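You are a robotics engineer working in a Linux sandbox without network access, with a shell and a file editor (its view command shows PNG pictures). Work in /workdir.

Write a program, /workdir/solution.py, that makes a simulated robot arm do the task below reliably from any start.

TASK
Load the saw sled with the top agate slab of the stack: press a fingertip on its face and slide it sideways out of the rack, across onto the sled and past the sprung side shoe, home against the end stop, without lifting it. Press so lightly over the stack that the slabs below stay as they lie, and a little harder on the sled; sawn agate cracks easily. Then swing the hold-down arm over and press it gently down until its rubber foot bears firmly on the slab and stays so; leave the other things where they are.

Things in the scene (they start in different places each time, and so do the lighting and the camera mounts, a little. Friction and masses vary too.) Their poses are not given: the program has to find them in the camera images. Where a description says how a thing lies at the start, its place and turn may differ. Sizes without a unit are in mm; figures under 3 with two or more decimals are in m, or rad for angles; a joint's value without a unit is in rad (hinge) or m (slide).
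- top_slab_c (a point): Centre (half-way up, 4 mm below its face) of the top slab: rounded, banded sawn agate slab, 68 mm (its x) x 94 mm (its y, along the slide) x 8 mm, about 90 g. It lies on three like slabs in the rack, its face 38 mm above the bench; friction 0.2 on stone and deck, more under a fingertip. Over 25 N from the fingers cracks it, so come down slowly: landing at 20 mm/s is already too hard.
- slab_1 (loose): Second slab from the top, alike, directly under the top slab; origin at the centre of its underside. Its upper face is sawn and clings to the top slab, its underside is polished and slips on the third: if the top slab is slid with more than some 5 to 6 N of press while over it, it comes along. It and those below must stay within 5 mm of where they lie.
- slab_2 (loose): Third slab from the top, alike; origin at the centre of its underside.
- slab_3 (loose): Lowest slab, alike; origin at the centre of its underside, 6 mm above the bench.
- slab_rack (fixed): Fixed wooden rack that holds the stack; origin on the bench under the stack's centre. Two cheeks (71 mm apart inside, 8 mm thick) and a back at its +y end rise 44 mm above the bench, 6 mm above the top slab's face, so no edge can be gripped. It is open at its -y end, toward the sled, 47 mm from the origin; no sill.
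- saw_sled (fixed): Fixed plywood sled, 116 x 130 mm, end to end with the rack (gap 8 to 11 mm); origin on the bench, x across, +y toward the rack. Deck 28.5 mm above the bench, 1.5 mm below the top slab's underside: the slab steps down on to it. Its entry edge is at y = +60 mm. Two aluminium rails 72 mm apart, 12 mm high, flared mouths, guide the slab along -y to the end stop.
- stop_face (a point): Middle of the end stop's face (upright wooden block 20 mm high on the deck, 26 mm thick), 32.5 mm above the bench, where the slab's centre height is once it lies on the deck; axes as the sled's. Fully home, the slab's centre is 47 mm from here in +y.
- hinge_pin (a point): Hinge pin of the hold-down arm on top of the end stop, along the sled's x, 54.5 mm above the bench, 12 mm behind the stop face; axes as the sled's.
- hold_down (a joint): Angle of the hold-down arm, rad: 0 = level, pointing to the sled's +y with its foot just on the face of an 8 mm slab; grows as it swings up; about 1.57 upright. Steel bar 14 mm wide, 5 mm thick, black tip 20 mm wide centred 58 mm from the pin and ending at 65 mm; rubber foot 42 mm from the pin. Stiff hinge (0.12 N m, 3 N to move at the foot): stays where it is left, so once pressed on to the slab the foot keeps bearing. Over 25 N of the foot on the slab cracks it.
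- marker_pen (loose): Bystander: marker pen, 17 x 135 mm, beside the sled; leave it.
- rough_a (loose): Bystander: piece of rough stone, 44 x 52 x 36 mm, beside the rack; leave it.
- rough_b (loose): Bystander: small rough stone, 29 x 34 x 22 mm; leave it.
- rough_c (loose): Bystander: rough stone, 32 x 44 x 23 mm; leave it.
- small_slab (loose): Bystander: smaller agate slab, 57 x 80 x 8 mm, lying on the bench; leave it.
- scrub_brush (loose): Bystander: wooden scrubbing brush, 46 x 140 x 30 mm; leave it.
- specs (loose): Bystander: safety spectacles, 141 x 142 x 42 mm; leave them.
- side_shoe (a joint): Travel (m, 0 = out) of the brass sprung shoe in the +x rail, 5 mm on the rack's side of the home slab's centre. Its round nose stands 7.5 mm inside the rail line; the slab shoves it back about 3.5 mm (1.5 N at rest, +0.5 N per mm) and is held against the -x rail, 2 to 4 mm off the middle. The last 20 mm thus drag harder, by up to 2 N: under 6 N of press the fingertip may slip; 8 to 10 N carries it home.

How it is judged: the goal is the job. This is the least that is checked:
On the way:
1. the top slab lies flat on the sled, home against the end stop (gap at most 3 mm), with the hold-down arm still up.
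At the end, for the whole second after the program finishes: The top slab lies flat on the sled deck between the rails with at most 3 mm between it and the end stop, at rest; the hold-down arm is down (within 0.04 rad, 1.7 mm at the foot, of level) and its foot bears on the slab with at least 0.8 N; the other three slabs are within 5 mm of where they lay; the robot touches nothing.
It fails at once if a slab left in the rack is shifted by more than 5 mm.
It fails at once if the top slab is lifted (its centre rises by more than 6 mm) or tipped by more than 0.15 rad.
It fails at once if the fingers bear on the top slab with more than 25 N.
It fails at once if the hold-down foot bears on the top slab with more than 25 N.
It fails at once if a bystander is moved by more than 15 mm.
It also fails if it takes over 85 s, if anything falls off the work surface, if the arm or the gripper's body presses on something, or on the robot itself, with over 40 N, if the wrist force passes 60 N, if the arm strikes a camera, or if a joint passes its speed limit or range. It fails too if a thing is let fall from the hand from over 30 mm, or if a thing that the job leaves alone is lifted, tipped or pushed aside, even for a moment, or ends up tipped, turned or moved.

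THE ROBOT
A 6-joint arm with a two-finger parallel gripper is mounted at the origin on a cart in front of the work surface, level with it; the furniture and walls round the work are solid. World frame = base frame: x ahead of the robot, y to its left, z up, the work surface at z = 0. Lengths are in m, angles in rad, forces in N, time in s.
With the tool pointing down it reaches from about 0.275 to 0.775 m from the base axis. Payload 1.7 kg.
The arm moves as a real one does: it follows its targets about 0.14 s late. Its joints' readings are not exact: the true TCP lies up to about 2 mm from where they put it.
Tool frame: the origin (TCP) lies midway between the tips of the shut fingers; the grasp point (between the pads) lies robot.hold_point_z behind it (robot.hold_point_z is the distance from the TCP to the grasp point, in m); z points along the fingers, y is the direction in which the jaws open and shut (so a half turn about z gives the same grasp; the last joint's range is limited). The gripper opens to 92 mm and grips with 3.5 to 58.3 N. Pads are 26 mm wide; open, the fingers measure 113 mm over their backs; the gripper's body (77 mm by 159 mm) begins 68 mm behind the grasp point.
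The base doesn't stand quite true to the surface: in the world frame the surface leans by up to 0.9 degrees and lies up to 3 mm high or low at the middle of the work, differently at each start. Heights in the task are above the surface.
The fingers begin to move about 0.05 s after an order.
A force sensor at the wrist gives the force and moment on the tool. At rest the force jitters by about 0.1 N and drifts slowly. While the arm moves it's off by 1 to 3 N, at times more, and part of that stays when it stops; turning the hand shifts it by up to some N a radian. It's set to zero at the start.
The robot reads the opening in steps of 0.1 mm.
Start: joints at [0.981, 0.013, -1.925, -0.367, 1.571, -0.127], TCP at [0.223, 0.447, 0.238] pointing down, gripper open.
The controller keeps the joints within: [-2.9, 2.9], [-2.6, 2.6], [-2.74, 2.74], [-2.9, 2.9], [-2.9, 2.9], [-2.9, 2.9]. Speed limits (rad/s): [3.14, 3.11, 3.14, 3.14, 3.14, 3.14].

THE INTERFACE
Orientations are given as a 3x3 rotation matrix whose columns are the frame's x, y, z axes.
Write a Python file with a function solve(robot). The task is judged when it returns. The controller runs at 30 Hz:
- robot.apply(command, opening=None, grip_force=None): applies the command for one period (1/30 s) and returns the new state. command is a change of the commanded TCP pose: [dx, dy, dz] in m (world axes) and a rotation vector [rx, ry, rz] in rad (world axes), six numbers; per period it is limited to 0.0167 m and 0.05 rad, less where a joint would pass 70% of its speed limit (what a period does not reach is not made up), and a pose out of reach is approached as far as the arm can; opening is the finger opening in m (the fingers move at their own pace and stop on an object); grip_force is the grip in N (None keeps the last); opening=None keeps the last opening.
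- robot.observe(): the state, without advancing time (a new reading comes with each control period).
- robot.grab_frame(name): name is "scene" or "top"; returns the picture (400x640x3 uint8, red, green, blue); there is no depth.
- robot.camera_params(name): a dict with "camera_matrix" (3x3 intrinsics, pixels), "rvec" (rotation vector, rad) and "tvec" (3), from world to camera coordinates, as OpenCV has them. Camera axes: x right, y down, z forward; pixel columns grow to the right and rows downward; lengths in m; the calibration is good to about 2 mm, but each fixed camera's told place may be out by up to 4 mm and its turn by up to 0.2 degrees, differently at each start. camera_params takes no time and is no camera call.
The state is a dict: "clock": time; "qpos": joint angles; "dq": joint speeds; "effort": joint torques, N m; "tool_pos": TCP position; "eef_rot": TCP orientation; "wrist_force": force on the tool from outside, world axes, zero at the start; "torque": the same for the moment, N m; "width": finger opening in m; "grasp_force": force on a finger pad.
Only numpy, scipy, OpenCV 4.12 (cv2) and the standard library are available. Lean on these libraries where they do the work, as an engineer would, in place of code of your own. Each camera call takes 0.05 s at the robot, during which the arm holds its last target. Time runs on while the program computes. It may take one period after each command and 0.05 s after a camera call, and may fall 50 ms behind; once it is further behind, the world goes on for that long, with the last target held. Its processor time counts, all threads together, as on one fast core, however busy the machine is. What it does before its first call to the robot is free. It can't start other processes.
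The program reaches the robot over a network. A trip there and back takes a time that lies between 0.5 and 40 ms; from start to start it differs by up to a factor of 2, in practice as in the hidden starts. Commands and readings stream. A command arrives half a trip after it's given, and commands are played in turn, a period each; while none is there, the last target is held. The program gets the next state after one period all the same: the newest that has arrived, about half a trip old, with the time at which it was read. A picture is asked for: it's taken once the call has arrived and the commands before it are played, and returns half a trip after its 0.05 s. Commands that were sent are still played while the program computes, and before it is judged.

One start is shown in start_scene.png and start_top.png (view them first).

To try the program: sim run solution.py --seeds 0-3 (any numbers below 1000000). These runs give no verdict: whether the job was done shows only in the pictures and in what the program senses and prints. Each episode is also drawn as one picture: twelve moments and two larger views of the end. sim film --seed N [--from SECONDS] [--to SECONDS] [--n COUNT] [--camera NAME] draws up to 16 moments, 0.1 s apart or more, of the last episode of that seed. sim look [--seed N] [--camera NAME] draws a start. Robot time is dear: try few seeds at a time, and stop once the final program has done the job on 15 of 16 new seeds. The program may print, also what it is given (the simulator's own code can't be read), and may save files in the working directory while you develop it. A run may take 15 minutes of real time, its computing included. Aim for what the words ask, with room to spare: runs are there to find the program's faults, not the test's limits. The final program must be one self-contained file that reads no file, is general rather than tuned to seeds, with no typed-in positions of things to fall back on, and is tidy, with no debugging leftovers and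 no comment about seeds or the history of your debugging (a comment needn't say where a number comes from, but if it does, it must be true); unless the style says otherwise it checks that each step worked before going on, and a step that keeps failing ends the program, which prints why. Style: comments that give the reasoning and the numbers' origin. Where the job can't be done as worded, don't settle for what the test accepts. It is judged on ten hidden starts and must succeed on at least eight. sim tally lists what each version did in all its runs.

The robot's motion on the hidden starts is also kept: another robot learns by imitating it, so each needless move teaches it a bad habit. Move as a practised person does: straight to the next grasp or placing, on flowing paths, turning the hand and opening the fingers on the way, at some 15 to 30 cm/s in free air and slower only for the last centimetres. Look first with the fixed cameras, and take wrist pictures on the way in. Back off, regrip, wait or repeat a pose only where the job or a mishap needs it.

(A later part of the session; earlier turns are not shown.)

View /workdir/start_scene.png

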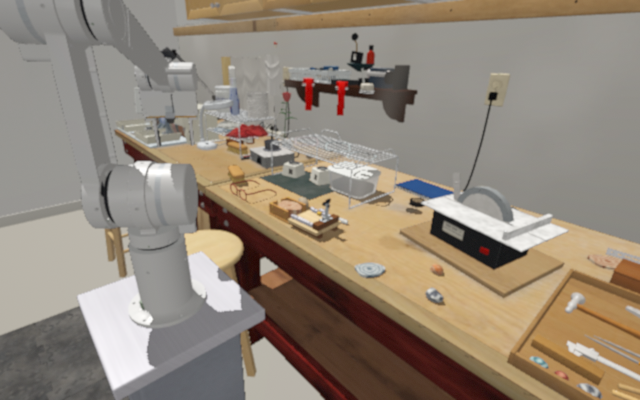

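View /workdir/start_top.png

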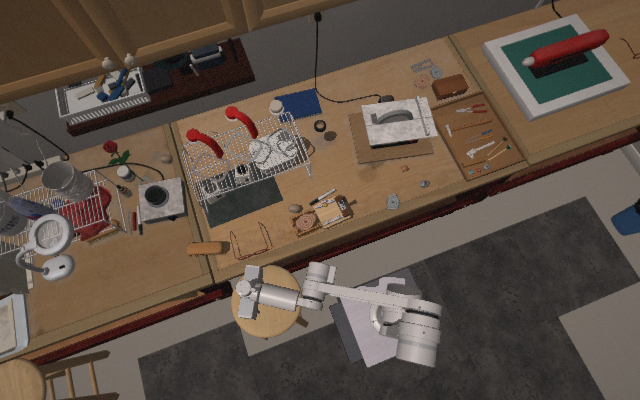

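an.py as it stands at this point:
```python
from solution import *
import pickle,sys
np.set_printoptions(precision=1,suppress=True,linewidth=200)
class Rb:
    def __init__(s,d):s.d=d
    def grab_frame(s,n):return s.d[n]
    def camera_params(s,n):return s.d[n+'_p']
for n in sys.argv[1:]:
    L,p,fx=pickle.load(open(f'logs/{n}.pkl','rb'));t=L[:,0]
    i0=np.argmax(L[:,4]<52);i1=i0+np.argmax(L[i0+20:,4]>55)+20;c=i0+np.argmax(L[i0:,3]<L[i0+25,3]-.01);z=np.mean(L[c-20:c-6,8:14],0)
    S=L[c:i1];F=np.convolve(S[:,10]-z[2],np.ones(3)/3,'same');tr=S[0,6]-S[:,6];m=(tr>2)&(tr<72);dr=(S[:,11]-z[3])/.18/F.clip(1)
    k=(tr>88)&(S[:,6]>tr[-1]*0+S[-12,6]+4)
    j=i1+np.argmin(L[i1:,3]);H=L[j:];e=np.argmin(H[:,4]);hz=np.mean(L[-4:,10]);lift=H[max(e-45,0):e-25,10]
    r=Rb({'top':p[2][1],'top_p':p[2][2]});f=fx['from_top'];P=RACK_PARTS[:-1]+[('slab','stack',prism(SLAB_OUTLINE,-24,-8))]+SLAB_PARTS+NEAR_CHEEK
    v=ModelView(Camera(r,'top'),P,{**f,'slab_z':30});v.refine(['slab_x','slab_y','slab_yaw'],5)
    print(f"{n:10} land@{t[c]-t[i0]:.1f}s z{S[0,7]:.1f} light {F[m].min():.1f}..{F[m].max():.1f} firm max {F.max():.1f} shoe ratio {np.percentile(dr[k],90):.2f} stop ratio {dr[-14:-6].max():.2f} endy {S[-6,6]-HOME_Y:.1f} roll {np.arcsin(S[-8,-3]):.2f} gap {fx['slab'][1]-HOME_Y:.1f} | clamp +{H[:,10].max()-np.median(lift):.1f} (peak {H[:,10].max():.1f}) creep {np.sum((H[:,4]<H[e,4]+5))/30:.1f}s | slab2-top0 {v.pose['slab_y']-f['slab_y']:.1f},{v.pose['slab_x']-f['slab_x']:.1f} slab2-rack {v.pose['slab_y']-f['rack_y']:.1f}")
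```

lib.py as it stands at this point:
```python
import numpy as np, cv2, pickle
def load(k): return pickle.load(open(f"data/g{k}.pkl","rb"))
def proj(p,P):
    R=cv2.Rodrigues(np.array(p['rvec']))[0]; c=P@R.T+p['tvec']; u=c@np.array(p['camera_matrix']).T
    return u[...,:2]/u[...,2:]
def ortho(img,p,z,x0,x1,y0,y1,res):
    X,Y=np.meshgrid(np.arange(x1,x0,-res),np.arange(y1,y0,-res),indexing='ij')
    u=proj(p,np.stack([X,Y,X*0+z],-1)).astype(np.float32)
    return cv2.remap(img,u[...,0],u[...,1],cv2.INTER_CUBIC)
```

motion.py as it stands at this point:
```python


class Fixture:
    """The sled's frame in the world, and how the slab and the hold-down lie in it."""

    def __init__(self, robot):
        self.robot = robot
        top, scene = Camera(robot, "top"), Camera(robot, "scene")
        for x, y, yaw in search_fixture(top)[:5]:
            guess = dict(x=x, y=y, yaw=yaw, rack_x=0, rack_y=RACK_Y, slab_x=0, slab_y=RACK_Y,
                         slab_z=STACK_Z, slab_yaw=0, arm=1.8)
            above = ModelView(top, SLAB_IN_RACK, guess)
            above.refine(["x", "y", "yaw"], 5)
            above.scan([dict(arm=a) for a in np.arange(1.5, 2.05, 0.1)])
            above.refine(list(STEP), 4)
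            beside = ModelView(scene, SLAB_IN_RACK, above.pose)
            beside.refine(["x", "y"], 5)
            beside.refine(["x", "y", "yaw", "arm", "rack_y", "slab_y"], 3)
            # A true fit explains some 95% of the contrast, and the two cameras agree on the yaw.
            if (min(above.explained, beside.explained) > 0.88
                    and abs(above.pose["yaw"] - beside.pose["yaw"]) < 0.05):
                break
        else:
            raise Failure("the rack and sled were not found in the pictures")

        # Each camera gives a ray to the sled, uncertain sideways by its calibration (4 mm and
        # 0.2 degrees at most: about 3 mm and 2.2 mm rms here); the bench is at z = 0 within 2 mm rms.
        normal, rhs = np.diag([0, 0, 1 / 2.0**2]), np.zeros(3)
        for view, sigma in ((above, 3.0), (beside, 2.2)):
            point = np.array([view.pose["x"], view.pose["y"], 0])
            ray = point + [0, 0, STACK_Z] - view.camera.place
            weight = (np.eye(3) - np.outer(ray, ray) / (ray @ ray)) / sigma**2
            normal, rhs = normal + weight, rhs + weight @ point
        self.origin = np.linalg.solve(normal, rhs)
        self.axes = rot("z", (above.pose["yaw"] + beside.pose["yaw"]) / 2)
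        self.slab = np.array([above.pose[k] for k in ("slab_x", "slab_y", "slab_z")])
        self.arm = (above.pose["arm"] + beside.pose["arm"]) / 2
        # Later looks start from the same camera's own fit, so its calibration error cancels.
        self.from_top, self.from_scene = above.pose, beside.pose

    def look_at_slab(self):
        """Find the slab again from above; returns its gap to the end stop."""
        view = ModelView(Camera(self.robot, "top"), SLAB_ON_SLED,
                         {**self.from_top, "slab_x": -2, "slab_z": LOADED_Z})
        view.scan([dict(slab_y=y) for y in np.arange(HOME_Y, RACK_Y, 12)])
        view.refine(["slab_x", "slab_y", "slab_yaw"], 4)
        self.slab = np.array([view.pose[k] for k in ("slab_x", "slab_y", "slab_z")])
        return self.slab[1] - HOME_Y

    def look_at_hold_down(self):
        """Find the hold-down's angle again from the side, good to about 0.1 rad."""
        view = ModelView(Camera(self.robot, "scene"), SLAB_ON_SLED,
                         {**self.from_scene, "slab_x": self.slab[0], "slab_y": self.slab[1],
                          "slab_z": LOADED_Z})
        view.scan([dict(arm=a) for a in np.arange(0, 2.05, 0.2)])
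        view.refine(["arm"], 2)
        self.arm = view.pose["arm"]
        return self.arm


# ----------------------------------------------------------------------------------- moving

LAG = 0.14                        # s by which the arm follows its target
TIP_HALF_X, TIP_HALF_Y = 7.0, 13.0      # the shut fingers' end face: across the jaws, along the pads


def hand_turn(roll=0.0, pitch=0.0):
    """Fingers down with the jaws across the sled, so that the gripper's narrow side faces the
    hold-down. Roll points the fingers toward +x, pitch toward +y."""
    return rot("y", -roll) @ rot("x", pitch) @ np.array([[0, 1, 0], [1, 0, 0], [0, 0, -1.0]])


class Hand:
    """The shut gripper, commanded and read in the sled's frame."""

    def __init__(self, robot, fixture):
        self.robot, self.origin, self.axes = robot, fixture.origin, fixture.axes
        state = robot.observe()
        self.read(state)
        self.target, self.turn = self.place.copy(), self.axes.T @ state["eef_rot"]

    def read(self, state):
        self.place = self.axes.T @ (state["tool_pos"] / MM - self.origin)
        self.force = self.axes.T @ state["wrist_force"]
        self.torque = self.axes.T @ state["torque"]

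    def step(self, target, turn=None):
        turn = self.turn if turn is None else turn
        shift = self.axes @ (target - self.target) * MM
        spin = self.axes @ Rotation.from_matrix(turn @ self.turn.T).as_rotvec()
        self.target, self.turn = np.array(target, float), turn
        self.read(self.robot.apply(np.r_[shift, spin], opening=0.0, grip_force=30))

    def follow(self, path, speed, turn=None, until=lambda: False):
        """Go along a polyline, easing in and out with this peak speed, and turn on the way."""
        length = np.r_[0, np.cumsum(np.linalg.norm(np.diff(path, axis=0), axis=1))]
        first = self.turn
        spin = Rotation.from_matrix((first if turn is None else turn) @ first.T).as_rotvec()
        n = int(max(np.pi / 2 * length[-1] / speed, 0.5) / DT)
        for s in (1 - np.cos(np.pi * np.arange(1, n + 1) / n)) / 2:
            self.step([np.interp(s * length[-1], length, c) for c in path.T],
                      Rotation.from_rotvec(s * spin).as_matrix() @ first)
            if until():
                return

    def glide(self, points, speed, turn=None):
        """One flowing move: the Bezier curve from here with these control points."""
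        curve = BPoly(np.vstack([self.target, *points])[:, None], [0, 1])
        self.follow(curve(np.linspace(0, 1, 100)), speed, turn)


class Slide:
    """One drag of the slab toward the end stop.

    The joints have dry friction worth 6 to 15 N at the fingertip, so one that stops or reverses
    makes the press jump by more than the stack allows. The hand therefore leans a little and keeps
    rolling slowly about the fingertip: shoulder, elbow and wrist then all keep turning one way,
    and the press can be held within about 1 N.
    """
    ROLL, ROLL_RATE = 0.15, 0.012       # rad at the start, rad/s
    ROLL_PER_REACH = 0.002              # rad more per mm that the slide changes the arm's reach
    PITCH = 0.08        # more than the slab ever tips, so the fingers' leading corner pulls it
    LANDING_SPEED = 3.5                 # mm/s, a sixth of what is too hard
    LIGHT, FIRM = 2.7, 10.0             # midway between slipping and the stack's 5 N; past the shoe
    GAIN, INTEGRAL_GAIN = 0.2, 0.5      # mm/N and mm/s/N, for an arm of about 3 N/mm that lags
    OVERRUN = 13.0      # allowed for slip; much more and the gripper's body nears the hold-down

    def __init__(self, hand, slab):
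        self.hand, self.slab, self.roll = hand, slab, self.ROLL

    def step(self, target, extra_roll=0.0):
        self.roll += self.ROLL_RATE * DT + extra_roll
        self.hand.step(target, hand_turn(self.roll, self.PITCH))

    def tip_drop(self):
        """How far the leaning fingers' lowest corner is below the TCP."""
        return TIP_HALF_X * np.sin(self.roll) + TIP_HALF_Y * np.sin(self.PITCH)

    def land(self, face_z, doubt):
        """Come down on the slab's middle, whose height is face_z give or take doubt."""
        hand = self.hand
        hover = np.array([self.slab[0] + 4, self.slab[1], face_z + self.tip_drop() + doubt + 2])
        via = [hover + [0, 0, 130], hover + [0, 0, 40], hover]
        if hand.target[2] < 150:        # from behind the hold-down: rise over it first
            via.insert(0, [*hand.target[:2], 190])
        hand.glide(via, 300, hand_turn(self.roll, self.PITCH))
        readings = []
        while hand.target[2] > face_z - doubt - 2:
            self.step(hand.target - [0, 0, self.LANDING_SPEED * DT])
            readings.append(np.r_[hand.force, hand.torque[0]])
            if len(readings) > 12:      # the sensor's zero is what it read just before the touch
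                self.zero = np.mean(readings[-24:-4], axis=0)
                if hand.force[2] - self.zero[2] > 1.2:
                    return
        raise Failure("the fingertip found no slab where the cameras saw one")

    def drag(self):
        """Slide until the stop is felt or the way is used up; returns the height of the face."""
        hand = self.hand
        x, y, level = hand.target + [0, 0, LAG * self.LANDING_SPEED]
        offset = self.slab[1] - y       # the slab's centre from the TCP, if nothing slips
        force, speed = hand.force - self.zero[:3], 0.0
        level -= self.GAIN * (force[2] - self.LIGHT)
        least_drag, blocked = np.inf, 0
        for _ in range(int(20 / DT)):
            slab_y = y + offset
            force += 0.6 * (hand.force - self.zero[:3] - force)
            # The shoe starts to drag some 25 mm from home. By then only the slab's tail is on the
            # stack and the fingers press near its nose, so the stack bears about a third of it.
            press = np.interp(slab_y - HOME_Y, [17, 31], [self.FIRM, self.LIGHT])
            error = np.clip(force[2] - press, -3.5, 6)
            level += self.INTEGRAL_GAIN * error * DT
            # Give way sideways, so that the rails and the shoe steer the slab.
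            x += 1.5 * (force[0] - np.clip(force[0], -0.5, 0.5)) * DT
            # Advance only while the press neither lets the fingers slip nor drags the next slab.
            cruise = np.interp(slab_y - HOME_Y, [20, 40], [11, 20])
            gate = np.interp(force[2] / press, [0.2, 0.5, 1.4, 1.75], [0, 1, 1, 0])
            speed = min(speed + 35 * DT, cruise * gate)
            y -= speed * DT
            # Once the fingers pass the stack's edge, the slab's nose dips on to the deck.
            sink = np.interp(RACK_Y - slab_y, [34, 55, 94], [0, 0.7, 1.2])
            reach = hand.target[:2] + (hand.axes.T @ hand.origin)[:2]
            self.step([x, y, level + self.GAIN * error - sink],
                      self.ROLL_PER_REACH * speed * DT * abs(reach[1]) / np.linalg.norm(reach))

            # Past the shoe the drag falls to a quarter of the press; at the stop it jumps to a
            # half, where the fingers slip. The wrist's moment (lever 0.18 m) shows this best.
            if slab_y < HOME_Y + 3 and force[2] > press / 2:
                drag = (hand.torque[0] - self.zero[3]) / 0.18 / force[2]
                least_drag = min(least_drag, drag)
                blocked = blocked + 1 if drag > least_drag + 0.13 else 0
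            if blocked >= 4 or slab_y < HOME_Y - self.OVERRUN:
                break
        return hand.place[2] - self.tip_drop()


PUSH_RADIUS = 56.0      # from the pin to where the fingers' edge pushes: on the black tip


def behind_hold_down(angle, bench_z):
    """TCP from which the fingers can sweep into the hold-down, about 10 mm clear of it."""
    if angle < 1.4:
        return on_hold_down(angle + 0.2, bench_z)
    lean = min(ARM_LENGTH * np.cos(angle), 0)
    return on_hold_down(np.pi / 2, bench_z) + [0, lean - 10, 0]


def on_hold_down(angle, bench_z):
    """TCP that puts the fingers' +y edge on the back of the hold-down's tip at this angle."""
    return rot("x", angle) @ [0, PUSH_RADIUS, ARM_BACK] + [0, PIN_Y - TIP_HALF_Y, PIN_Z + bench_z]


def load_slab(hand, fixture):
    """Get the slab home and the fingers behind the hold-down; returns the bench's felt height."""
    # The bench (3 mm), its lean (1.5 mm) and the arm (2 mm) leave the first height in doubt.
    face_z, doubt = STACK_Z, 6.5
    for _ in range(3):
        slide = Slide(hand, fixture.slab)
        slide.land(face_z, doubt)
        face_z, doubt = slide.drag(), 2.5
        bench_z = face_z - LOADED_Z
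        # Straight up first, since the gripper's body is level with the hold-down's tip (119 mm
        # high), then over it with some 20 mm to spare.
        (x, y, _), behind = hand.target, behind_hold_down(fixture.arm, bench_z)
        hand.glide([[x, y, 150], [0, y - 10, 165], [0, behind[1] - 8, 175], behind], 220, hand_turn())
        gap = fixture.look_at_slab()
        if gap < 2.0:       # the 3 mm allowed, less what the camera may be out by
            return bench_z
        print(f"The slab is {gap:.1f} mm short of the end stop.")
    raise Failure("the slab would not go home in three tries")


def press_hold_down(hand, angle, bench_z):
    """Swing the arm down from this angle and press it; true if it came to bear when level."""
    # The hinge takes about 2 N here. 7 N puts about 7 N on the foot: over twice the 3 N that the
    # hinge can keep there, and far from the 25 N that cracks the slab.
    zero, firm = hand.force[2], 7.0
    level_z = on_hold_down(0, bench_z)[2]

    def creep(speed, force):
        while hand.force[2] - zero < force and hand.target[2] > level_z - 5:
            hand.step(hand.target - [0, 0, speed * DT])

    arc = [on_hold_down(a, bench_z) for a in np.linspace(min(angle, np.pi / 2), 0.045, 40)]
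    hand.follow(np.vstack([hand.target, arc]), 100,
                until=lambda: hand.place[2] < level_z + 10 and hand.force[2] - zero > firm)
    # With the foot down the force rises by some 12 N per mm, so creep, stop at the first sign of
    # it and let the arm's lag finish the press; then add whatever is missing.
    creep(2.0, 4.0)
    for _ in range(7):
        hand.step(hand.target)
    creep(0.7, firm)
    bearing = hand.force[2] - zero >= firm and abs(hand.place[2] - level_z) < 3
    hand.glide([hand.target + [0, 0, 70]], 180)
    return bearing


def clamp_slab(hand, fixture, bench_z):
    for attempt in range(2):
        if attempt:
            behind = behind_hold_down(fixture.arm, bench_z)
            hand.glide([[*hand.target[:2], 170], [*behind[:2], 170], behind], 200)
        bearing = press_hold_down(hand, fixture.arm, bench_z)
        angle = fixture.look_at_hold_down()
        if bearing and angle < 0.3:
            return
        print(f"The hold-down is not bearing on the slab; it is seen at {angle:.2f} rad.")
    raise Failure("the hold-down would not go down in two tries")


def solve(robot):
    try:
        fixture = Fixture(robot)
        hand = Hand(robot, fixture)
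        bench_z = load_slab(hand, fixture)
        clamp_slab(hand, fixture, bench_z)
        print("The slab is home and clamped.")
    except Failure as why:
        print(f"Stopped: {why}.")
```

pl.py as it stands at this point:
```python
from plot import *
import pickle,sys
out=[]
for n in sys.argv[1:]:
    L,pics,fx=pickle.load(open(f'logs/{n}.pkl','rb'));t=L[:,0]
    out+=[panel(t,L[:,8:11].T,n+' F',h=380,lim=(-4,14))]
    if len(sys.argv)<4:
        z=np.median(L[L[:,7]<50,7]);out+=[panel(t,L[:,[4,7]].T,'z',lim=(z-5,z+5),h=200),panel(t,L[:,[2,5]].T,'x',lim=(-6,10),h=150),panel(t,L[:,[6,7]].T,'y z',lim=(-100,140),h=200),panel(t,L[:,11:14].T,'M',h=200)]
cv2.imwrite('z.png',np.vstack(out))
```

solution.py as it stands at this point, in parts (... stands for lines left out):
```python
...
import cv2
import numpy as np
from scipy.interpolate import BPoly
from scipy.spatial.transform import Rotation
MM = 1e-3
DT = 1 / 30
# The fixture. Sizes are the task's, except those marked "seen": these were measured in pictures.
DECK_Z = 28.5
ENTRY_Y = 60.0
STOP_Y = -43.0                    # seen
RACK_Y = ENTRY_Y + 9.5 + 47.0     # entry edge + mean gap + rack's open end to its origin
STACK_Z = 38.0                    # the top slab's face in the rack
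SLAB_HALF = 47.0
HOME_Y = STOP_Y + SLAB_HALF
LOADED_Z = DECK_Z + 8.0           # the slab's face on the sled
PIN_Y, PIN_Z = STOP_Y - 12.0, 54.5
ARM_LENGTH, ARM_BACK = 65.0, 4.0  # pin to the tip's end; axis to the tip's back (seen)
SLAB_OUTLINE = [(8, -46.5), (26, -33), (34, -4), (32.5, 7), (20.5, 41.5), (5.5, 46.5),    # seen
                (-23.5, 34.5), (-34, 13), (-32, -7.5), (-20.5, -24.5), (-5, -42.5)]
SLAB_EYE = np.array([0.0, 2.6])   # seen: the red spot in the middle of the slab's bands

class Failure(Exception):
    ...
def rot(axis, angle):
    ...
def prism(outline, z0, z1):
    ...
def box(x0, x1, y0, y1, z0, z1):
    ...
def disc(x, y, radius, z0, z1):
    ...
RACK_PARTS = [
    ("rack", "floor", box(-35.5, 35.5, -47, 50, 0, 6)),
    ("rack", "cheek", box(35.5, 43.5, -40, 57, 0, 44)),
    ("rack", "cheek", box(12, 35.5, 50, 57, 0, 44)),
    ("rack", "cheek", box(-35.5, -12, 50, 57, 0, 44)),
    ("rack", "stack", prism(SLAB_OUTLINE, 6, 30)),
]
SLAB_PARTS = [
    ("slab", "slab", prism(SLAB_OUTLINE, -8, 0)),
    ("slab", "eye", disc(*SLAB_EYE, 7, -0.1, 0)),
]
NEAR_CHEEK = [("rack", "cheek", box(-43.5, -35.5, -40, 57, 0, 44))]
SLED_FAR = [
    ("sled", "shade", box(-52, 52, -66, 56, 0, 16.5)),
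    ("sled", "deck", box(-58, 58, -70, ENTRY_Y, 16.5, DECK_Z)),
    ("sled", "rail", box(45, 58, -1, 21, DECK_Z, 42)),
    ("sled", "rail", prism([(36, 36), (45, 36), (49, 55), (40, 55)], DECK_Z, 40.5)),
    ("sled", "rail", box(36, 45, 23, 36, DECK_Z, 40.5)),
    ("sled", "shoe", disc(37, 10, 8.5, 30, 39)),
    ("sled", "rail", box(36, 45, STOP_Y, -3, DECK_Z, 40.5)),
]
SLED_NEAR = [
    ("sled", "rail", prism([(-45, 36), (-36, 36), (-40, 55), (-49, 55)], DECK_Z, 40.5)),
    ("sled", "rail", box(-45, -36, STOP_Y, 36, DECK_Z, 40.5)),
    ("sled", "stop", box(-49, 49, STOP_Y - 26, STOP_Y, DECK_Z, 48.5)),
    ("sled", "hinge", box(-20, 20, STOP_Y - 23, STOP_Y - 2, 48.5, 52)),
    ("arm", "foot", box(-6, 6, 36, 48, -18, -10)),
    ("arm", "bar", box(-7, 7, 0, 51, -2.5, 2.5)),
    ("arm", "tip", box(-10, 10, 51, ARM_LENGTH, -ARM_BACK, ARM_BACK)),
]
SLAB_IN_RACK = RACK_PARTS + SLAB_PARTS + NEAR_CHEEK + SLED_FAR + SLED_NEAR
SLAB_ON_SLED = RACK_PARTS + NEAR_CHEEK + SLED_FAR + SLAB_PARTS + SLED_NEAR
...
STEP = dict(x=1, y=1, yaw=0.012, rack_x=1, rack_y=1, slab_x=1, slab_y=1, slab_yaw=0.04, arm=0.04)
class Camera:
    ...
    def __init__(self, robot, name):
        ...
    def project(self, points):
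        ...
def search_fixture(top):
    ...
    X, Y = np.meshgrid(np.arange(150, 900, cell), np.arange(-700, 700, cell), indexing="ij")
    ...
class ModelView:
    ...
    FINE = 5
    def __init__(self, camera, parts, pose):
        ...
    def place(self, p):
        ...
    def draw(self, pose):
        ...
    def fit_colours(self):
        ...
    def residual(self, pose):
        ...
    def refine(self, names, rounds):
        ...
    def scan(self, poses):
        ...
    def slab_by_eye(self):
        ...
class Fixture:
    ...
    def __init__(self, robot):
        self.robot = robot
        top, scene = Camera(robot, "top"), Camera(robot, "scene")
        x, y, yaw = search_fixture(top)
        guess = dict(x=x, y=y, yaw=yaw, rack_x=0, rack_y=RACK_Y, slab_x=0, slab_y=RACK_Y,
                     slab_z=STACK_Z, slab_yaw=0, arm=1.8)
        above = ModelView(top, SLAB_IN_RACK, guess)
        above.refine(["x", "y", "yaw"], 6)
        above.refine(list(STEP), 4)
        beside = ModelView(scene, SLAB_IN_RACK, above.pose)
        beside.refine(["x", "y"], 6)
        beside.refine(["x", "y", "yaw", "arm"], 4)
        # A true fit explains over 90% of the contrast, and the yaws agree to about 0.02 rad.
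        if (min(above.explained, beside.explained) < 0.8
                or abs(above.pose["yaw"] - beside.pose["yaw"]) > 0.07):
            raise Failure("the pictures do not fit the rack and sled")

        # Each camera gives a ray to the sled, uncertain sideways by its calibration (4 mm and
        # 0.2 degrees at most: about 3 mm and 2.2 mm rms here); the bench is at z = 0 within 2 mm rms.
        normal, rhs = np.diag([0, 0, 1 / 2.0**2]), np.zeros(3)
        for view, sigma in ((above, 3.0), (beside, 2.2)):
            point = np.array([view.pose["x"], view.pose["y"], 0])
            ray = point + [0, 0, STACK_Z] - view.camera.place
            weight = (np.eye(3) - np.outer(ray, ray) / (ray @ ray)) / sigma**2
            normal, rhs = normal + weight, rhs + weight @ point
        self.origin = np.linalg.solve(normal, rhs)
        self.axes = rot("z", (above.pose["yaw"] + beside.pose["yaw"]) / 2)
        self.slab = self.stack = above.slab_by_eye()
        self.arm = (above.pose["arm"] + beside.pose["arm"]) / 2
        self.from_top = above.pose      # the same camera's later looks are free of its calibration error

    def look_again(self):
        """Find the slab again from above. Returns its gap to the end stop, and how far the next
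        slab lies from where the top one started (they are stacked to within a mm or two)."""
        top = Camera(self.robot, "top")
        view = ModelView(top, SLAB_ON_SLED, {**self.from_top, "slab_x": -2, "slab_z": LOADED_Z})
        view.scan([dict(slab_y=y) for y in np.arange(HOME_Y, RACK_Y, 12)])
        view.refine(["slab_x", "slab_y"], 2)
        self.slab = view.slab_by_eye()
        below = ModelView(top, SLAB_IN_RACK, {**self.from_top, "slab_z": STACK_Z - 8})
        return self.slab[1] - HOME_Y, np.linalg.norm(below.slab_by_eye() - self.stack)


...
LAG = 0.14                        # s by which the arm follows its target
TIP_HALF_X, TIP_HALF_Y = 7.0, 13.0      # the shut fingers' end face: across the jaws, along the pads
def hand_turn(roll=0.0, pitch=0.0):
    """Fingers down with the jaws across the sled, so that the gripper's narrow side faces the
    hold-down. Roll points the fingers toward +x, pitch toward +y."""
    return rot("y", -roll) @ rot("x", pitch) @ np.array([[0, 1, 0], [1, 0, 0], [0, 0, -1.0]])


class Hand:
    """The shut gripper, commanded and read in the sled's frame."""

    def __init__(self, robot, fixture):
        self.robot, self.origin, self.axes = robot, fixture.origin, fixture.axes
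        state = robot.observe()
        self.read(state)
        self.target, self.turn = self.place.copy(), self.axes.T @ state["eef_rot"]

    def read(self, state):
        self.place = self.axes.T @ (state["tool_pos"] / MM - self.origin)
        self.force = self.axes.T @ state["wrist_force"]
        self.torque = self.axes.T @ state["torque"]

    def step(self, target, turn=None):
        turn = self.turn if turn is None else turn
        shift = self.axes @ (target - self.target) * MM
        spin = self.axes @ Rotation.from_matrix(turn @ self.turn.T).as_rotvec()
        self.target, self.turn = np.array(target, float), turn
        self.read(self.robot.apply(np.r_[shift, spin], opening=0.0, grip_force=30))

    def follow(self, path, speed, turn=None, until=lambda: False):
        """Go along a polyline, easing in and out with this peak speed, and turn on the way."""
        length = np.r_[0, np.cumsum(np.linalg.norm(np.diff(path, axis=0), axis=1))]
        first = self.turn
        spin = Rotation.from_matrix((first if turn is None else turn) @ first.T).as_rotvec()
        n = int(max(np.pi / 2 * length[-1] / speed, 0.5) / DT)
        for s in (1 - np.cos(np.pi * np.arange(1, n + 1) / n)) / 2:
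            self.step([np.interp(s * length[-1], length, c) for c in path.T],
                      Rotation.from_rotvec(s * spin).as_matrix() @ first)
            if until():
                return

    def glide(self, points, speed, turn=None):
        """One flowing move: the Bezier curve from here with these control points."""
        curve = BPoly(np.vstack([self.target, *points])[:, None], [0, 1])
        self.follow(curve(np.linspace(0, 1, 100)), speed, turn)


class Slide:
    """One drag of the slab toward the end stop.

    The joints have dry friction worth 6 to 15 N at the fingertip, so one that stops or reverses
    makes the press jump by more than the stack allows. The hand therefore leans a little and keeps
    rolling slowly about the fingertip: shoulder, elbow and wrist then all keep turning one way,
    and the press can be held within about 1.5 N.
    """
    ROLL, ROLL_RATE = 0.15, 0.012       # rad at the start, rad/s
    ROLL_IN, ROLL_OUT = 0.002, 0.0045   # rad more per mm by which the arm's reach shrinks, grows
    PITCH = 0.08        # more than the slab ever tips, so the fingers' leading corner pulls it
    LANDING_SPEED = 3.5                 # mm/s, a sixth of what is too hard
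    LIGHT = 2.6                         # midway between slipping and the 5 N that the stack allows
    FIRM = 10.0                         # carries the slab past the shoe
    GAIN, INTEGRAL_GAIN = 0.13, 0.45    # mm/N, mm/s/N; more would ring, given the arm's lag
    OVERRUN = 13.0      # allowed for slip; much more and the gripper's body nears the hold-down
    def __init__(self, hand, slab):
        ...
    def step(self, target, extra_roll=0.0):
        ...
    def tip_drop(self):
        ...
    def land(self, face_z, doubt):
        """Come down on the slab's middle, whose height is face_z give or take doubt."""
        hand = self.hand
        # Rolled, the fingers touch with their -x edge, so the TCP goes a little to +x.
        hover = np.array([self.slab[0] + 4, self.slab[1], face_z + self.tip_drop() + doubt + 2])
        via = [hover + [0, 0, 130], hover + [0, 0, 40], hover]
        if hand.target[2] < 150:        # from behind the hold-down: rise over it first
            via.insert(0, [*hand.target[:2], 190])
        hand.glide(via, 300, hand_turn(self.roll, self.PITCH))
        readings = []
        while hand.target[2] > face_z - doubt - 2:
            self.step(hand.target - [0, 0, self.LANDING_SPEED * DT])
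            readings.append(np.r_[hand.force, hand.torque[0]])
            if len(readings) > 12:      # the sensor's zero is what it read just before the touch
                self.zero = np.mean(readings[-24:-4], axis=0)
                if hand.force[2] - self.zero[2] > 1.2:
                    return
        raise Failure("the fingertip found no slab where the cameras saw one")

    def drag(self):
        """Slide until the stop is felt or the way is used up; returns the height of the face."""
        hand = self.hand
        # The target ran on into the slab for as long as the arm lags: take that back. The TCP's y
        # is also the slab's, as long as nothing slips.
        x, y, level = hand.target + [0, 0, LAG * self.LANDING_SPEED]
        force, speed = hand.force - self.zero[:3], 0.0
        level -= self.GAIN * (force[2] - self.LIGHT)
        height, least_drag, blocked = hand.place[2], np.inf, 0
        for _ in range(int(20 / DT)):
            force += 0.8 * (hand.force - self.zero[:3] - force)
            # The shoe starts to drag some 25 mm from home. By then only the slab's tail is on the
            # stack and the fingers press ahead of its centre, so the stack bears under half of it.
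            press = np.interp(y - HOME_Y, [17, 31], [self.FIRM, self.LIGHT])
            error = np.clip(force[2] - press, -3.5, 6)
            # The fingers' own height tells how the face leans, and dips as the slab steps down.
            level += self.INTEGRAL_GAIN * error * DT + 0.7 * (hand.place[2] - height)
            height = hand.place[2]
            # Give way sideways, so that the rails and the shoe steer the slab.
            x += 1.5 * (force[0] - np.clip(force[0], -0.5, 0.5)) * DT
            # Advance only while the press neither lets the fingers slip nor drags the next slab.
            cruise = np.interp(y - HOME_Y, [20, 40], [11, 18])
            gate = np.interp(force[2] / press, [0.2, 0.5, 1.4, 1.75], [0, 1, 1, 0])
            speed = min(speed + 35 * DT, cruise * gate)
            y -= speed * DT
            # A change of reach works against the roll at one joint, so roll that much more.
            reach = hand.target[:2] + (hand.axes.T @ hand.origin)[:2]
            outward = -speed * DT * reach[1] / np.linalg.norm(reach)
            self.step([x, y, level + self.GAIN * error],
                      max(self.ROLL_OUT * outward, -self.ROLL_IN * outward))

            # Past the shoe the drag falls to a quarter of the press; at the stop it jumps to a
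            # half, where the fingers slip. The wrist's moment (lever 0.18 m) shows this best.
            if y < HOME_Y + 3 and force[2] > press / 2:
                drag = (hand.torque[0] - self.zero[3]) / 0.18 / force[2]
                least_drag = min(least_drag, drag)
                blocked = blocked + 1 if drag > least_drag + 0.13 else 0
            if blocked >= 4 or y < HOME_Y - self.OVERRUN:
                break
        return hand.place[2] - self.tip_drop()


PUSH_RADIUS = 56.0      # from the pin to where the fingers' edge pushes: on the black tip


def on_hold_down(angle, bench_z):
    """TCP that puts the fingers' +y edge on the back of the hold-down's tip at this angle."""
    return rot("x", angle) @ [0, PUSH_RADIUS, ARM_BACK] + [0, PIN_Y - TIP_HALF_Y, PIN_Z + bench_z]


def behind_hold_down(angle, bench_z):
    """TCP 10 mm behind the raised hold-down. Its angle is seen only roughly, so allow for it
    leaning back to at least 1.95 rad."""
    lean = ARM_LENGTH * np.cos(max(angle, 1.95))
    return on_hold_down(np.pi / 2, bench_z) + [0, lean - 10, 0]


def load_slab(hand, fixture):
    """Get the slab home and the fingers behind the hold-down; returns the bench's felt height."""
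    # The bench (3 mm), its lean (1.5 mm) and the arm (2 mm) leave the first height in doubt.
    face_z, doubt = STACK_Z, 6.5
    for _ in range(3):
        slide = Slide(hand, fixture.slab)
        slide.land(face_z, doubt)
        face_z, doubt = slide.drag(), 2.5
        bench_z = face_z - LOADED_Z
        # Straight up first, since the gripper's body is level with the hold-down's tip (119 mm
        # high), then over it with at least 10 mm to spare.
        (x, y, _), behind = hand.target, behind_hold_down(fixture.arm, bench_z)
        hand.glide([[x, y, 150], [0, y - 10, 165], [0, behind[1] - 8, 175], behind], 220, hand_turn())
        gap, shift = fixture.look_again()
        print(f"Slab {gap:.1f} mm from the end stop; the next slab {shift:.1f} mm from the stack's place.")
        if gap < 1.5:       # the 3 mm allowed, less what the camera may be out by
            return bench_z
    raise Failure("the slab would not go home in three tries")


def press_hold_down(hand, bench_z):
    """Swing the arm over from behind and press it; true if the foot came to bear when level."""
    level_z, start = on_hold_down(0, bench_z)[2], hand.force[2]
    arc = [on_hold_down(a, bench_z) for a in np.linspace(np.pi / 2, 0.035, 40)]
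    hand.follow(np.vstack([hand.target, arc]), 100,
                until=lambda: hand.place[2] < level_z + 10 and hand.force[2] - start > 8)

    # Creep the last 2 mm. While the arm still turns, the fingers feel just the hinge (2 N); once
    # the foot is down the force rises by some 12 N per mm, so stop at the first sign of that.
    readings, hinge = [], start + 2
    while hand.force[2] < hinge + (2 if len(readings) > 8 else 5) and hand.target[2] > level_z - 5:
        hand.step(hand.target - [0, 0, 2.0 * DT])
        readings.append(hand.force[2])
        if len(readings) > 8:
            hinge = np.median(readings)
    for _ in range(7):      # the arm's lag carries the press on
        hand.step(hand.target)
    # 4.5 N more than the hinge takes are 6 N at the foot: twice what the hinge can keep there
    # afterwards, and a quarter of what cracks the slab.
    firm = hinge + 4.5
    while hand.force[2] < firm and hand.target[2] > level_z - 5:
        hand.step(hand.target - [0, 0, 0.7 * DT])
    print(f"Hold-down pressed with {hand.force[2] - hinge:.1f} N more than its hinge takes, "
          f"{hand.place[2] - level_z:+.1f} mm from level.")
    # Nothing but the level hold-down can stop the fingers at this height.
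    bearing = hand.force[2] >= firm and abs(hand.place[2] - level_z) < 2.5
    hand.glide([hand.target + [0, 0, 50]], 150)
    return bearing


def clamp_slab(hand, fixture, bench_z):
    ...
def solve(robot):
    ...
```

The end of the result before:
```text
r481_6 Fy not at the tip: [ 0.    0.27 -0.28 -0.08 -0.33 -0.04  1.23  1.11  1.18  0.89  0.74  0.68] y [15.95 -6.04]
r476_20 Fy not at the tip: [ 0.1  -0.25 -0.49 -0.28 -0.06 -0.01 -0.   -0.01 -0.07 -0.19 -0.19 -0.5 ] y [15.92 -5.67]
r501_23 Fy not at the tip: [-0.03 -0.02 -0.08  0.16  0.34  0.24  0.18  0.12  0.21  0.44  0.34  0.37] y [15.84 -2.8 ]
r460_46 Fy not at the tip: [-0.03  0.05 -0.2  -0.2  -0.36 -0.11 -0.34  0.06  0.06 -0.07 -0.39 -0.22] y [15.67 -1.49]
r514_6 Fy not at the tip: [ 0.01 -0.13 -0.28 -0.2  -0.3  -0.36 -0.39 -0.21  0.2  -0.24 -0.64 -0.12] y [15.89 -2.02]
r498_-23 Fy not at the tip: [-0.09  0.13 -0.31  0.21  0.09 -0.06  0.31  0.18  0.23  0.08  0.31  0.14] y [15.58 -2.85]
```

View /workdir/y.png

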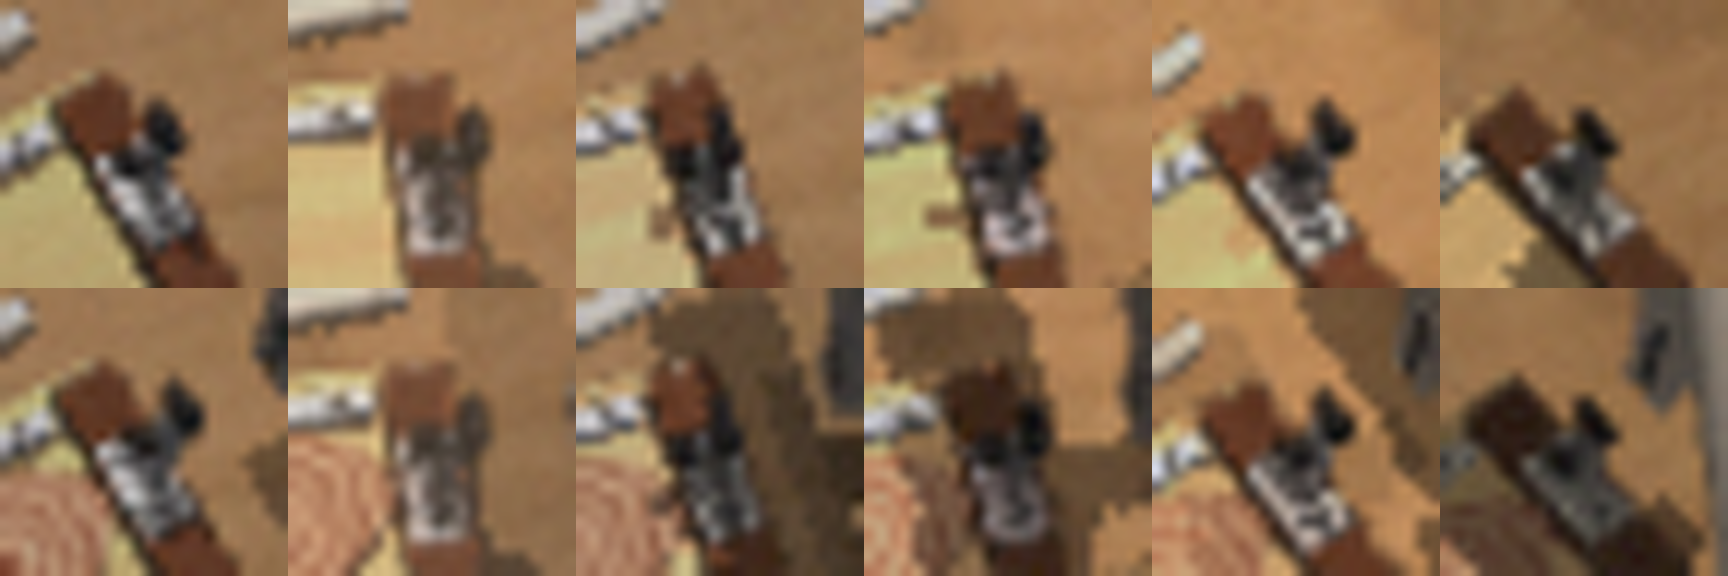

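```bash
cd /workdir; python3 - <<'E'
s=open('solution.py').read()
def R(a,b):
    global s
    assert s.count(a)==1,(s.count(a),a); s=s.replace(a,b)
def cut(a,b,new):
    global s
    i=s.index(a);j=s.index(b,i);s=s[:i]+new+s[j:]
R("self.slab = self.stack = above.slab_by_eye()","self.slab = above.slab_by_eye()")
R('''slab lies from where the top one started (they are stacked to within a mm or two)."""''','''slab lies from the middle of the rack."""''')
R('''        below = ModelView(top, SLAB_IN_RACK, {**self.from_top, "slab_z": STACK_Z - 8})
''','''        x, y = self.from_top["rack_x"], self.from_top["rack_y"]
        below = ModelView(top, SLAB_IN_RACK, dict(self.from_top, slab_x=x, slab_y=y, slab_z=STACK_Z - 8))
''')
R("below.slab_by_eye() - self.stack","below.slab_by_eye() - [x, y]")
R('''{**self.from_top, "slab_x": -2, "slab_z": LOADED_Z}''','''dict(self.from_top, slab_x=HOME_X, slab_z=LOADED_Z)''')
R("HOME_Y = STOP_Y + SLAB_HALF\n","HOME_X, HOME_Y = -2.0, STOP_Y + SLAB_HALF     # against the -x rail and the stop\n")
R("mm from the stack's place.","mm from the rack's middle.")
R("    PITCH = 0.08        # more than the slab ever tips, so the fingers' leading corner pulls it\n",
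'''    PITCH = 0.05        # as much as the slab ever tips, so the fingers' leading corner pulls it
    # TCP from the slab's centre. Rolled, the fingers touch with their -x edge; and set back in y,
    # they still pull from just ahead of the centre while the gripper's body clears the hold-down.
    SPOT = np.array([4.0, 8.0])
''')
cut("        # Rolled, the fingers touch with their -x edge, so","        via = ","        hover = np.r_[self.slab + self.SPOT, face_z + self.tip_drop() + doubt + 2]\n")
R("Come down on the slab's middle, whose height","Come down on the slab's face, whose height")
cut("        # The target ran on into","        force, speed =",'''        # The target ran on into the slab for as long as the arm lags: take that back.
        x, y, level = hand.target + [0, 0, LAG * self.LANDING_SPEED]
''')
R("            force += 0.8 *","            to_go = y - self.SPOT[1] - HOME_Y       # if nothing slips\n            force += 0.8 *")
R("np.interp(y - HOME_Y, [17","np.interp(to_go, [17");R("np.interp(y - HOME_Y, [20","np.interp(to_go, [20")
R("if y < HOME_Y + 3","if to_go < 3");R("or y < HOME_Y - self.OVERRUN","or to_go < -self.OVERRUN")
R('''            # Give way sideways, so that the rails and the shoe steer the slab.
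''','''            # Out of the rack, drift over to the -x rail so as to meet the shoe late; and give way
            # sideways, so that the rails and the shoe have the last word.
            if 40 < to_go < 70:
                x += (HOME_X - self.slab[0]) / 30 * speed * DT
''')
cut("PUSH_RADIUS =","def behind_hold_down",'''def on_hold_down(angle, bench_z):
    """TCP that puts the fingers' +y edge on the back of the hold-down's tip at this angle."""
    # The black tip spans 51 to 65 mm from the pin. Meet it low, as it may lean back, and end far
    # out, where the fingers' flat end is on it even if the sled's y is 8 mm off.
    radius = np.interp(angle, [0, np.pi / 2], [60, 54])
    return rot("x", angle) @ [0, radius, ARM_BACK] + [0, PIN_Y - TIP_HALF_Y, PIN_Z + bench_z]


''')
R("level_z) < 2.5","level_z) < 3")
open('solution.py','w').write(s)
E
cat solution.py devtail.py > dev.py; for s in 107 100 7; do sim run dev.py --seeds $s; done | tee o1; N=$(grep -o ' r[0-9]*_[-0-9]*' o1); python3 an.py $N; python3 pl.py $N r465_5
python3 - $N <<'E'
import pickle,sys,numpy as np,cv2
from lib import proj
np.set_printoptions(precision=2,suppress=True,linewidth=200)
ims=[]
for n in sys.argv[1:]:
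    L,p,fx=pickle.load(open(f'logs/{n}.pkl','rb'))
    i0=np.argmax(L[:,4]<52);i1=i0+np.argmax(L[i0+20:,4]>55)+20;S=L[i0:i1];S=S[(S[:,6]<22)][:-4]
    r=S[:,9]-S[:,11]/.185;print(n,'Fy not at the tip:',np.array([x.mean() for x in np.array_split(r-r[:8].mean(),12)]),'y',S[[0,-1],6])
    u=proj(p[0][2],(fx['origin']+fx['axes']@[0,-55,90])/1e3).astype(int)
    ims.append(np.vstack([cv2.resize(q[1][u[1]-12:u[1]+12,u[0]-12:u[0]+12],None,fx=12,fy=12,interpolation=cv2.INTER_CUBIC) for q in(p[0],p[2])]))
cv2.imwrite('y.png',np.hstack(ims)[...,::-1])
E
```

View /workdir/z.png

View /workdir/y.png

```text
seed 107: ran (20.71 s, 0.6 s of it while the program computed)
  peaks (forces smoothed over 0.04 s; joint_speed as a share of its limit): {'wrist_N': 11.0, 'joint_speed': 0.45}
  printed:
    Slab -0.4 mm from the end stop; the next slab 0.9 mm from the rack's middle.
    Hold-down pressed with 6.9 N more than its hinge takes, -0.2 mm from level.
    The slab is home and clamped.
    r481_6 [480.9   5.8   0.3] yaw 0.159 slab [  2.1 118.8] [-2.1  3.6] arm 1.7 1.7
seed 107 drawn, picture: /workdir/pics/film_33_107.png
1 run
seed 100: ran (21.22 s, 0.56 s of it while the program computed)
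  peaks (forces smoothed over 0.04 s; joint_speed as a share of its limit): {'wrist_N': 11.81, 'joint_speed': 0.52}
  printed:
    Slab -0.3 mm from the end stop; the next slab 2.5 mm from the rack's middle.
    Hold-down pressed with 5.8 N more than its hinge takes, -0.5 mm from level.
    The slab is home and clamped.
    r476_20 [475.9  19.6   0.9] yaw -0.264 slab [  2.  118.6] [-2.2  3.7] arm 1.8 1.8
seed 100 drawn, picture: /workdir/pics/film_34_100.png
1 run
seed 7: ran (19.82 s, 0.61 s of it while the program computed)
  peaks (forces smoothed over 0.04 s; joint_speed as a share of its limit): {'wrist_N': 11.75, 'joint_speed': 0.47}
  printed:
    Slab 0.1 mm from the end stop; the next slab 2.5 mm from the rack's middle.
    Hold-down pressed with 5.6 N more than its hinge takes, -0.2 mm from level.
    The slab is home and clamped.
    r500_23 [500.4  23.5  -0.9] yaw -0.165 slab [  1.4 113.2] [-2.4  4.1] arm 1.76 1.76
seed 7 drawn, picture: /workdir/pics/film_35_7.png
1 run
r481_6     land@2.1s z42.5 light 1.5..3.9 firm max 10.8 shoe ratio 0.35 stop ratio 0.46 endy 4.3 roll 0.30 gap -0.4 | clamp +6.9 (peak 8.6) creep 2.1s | slab2-top0 -2.9,-0.7 slab2-rack -0.9
r476_20    land@2.4s z41.5 light 1.3..3.9 firm max 10.5 shoe ratio 0.41 stop ratio 0.51 endy 5.4 roll 0.38 gap -0.3 | clamp +5.9 (peak 7.9) creep 2.2s | slab2-top0 -4.3,0.0 slab2-rack -0.7
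r500_23    land@1.5s z44.9 light 1.3..3.9 firm max 10.8 shoe ratio 0.35 stop ratio 0.50 endy 5.0 roll 0.34 gap 0.1 | clamp +5.7 (peak 7.4) creep 2.1s | slab2-top0 1.3,1.7 slab2-rack -0.7
r481_6 Fy not at the tip: [-0.17  0.17 -0.52 -0.3  -0.42 -0.6  -0.39 -0.27 -0.04 -0.02 -0.27 -0.3 ] y [21.81  7.98]
r476_20 Fy not at the tip: [-0.01  0.08 -0.22 -0.26 -0.07  0.    0.08  0.23  0.24  0.25  0.07  0.18] y [21.86  9.12]
r500_23 Fy not at the tip: [ 0.1  -0.1   0.04 -0.19  0.4   0.43  0.23  0.29  0.28  0.04 -0.04  0.15] y [21.61  8.68]
```

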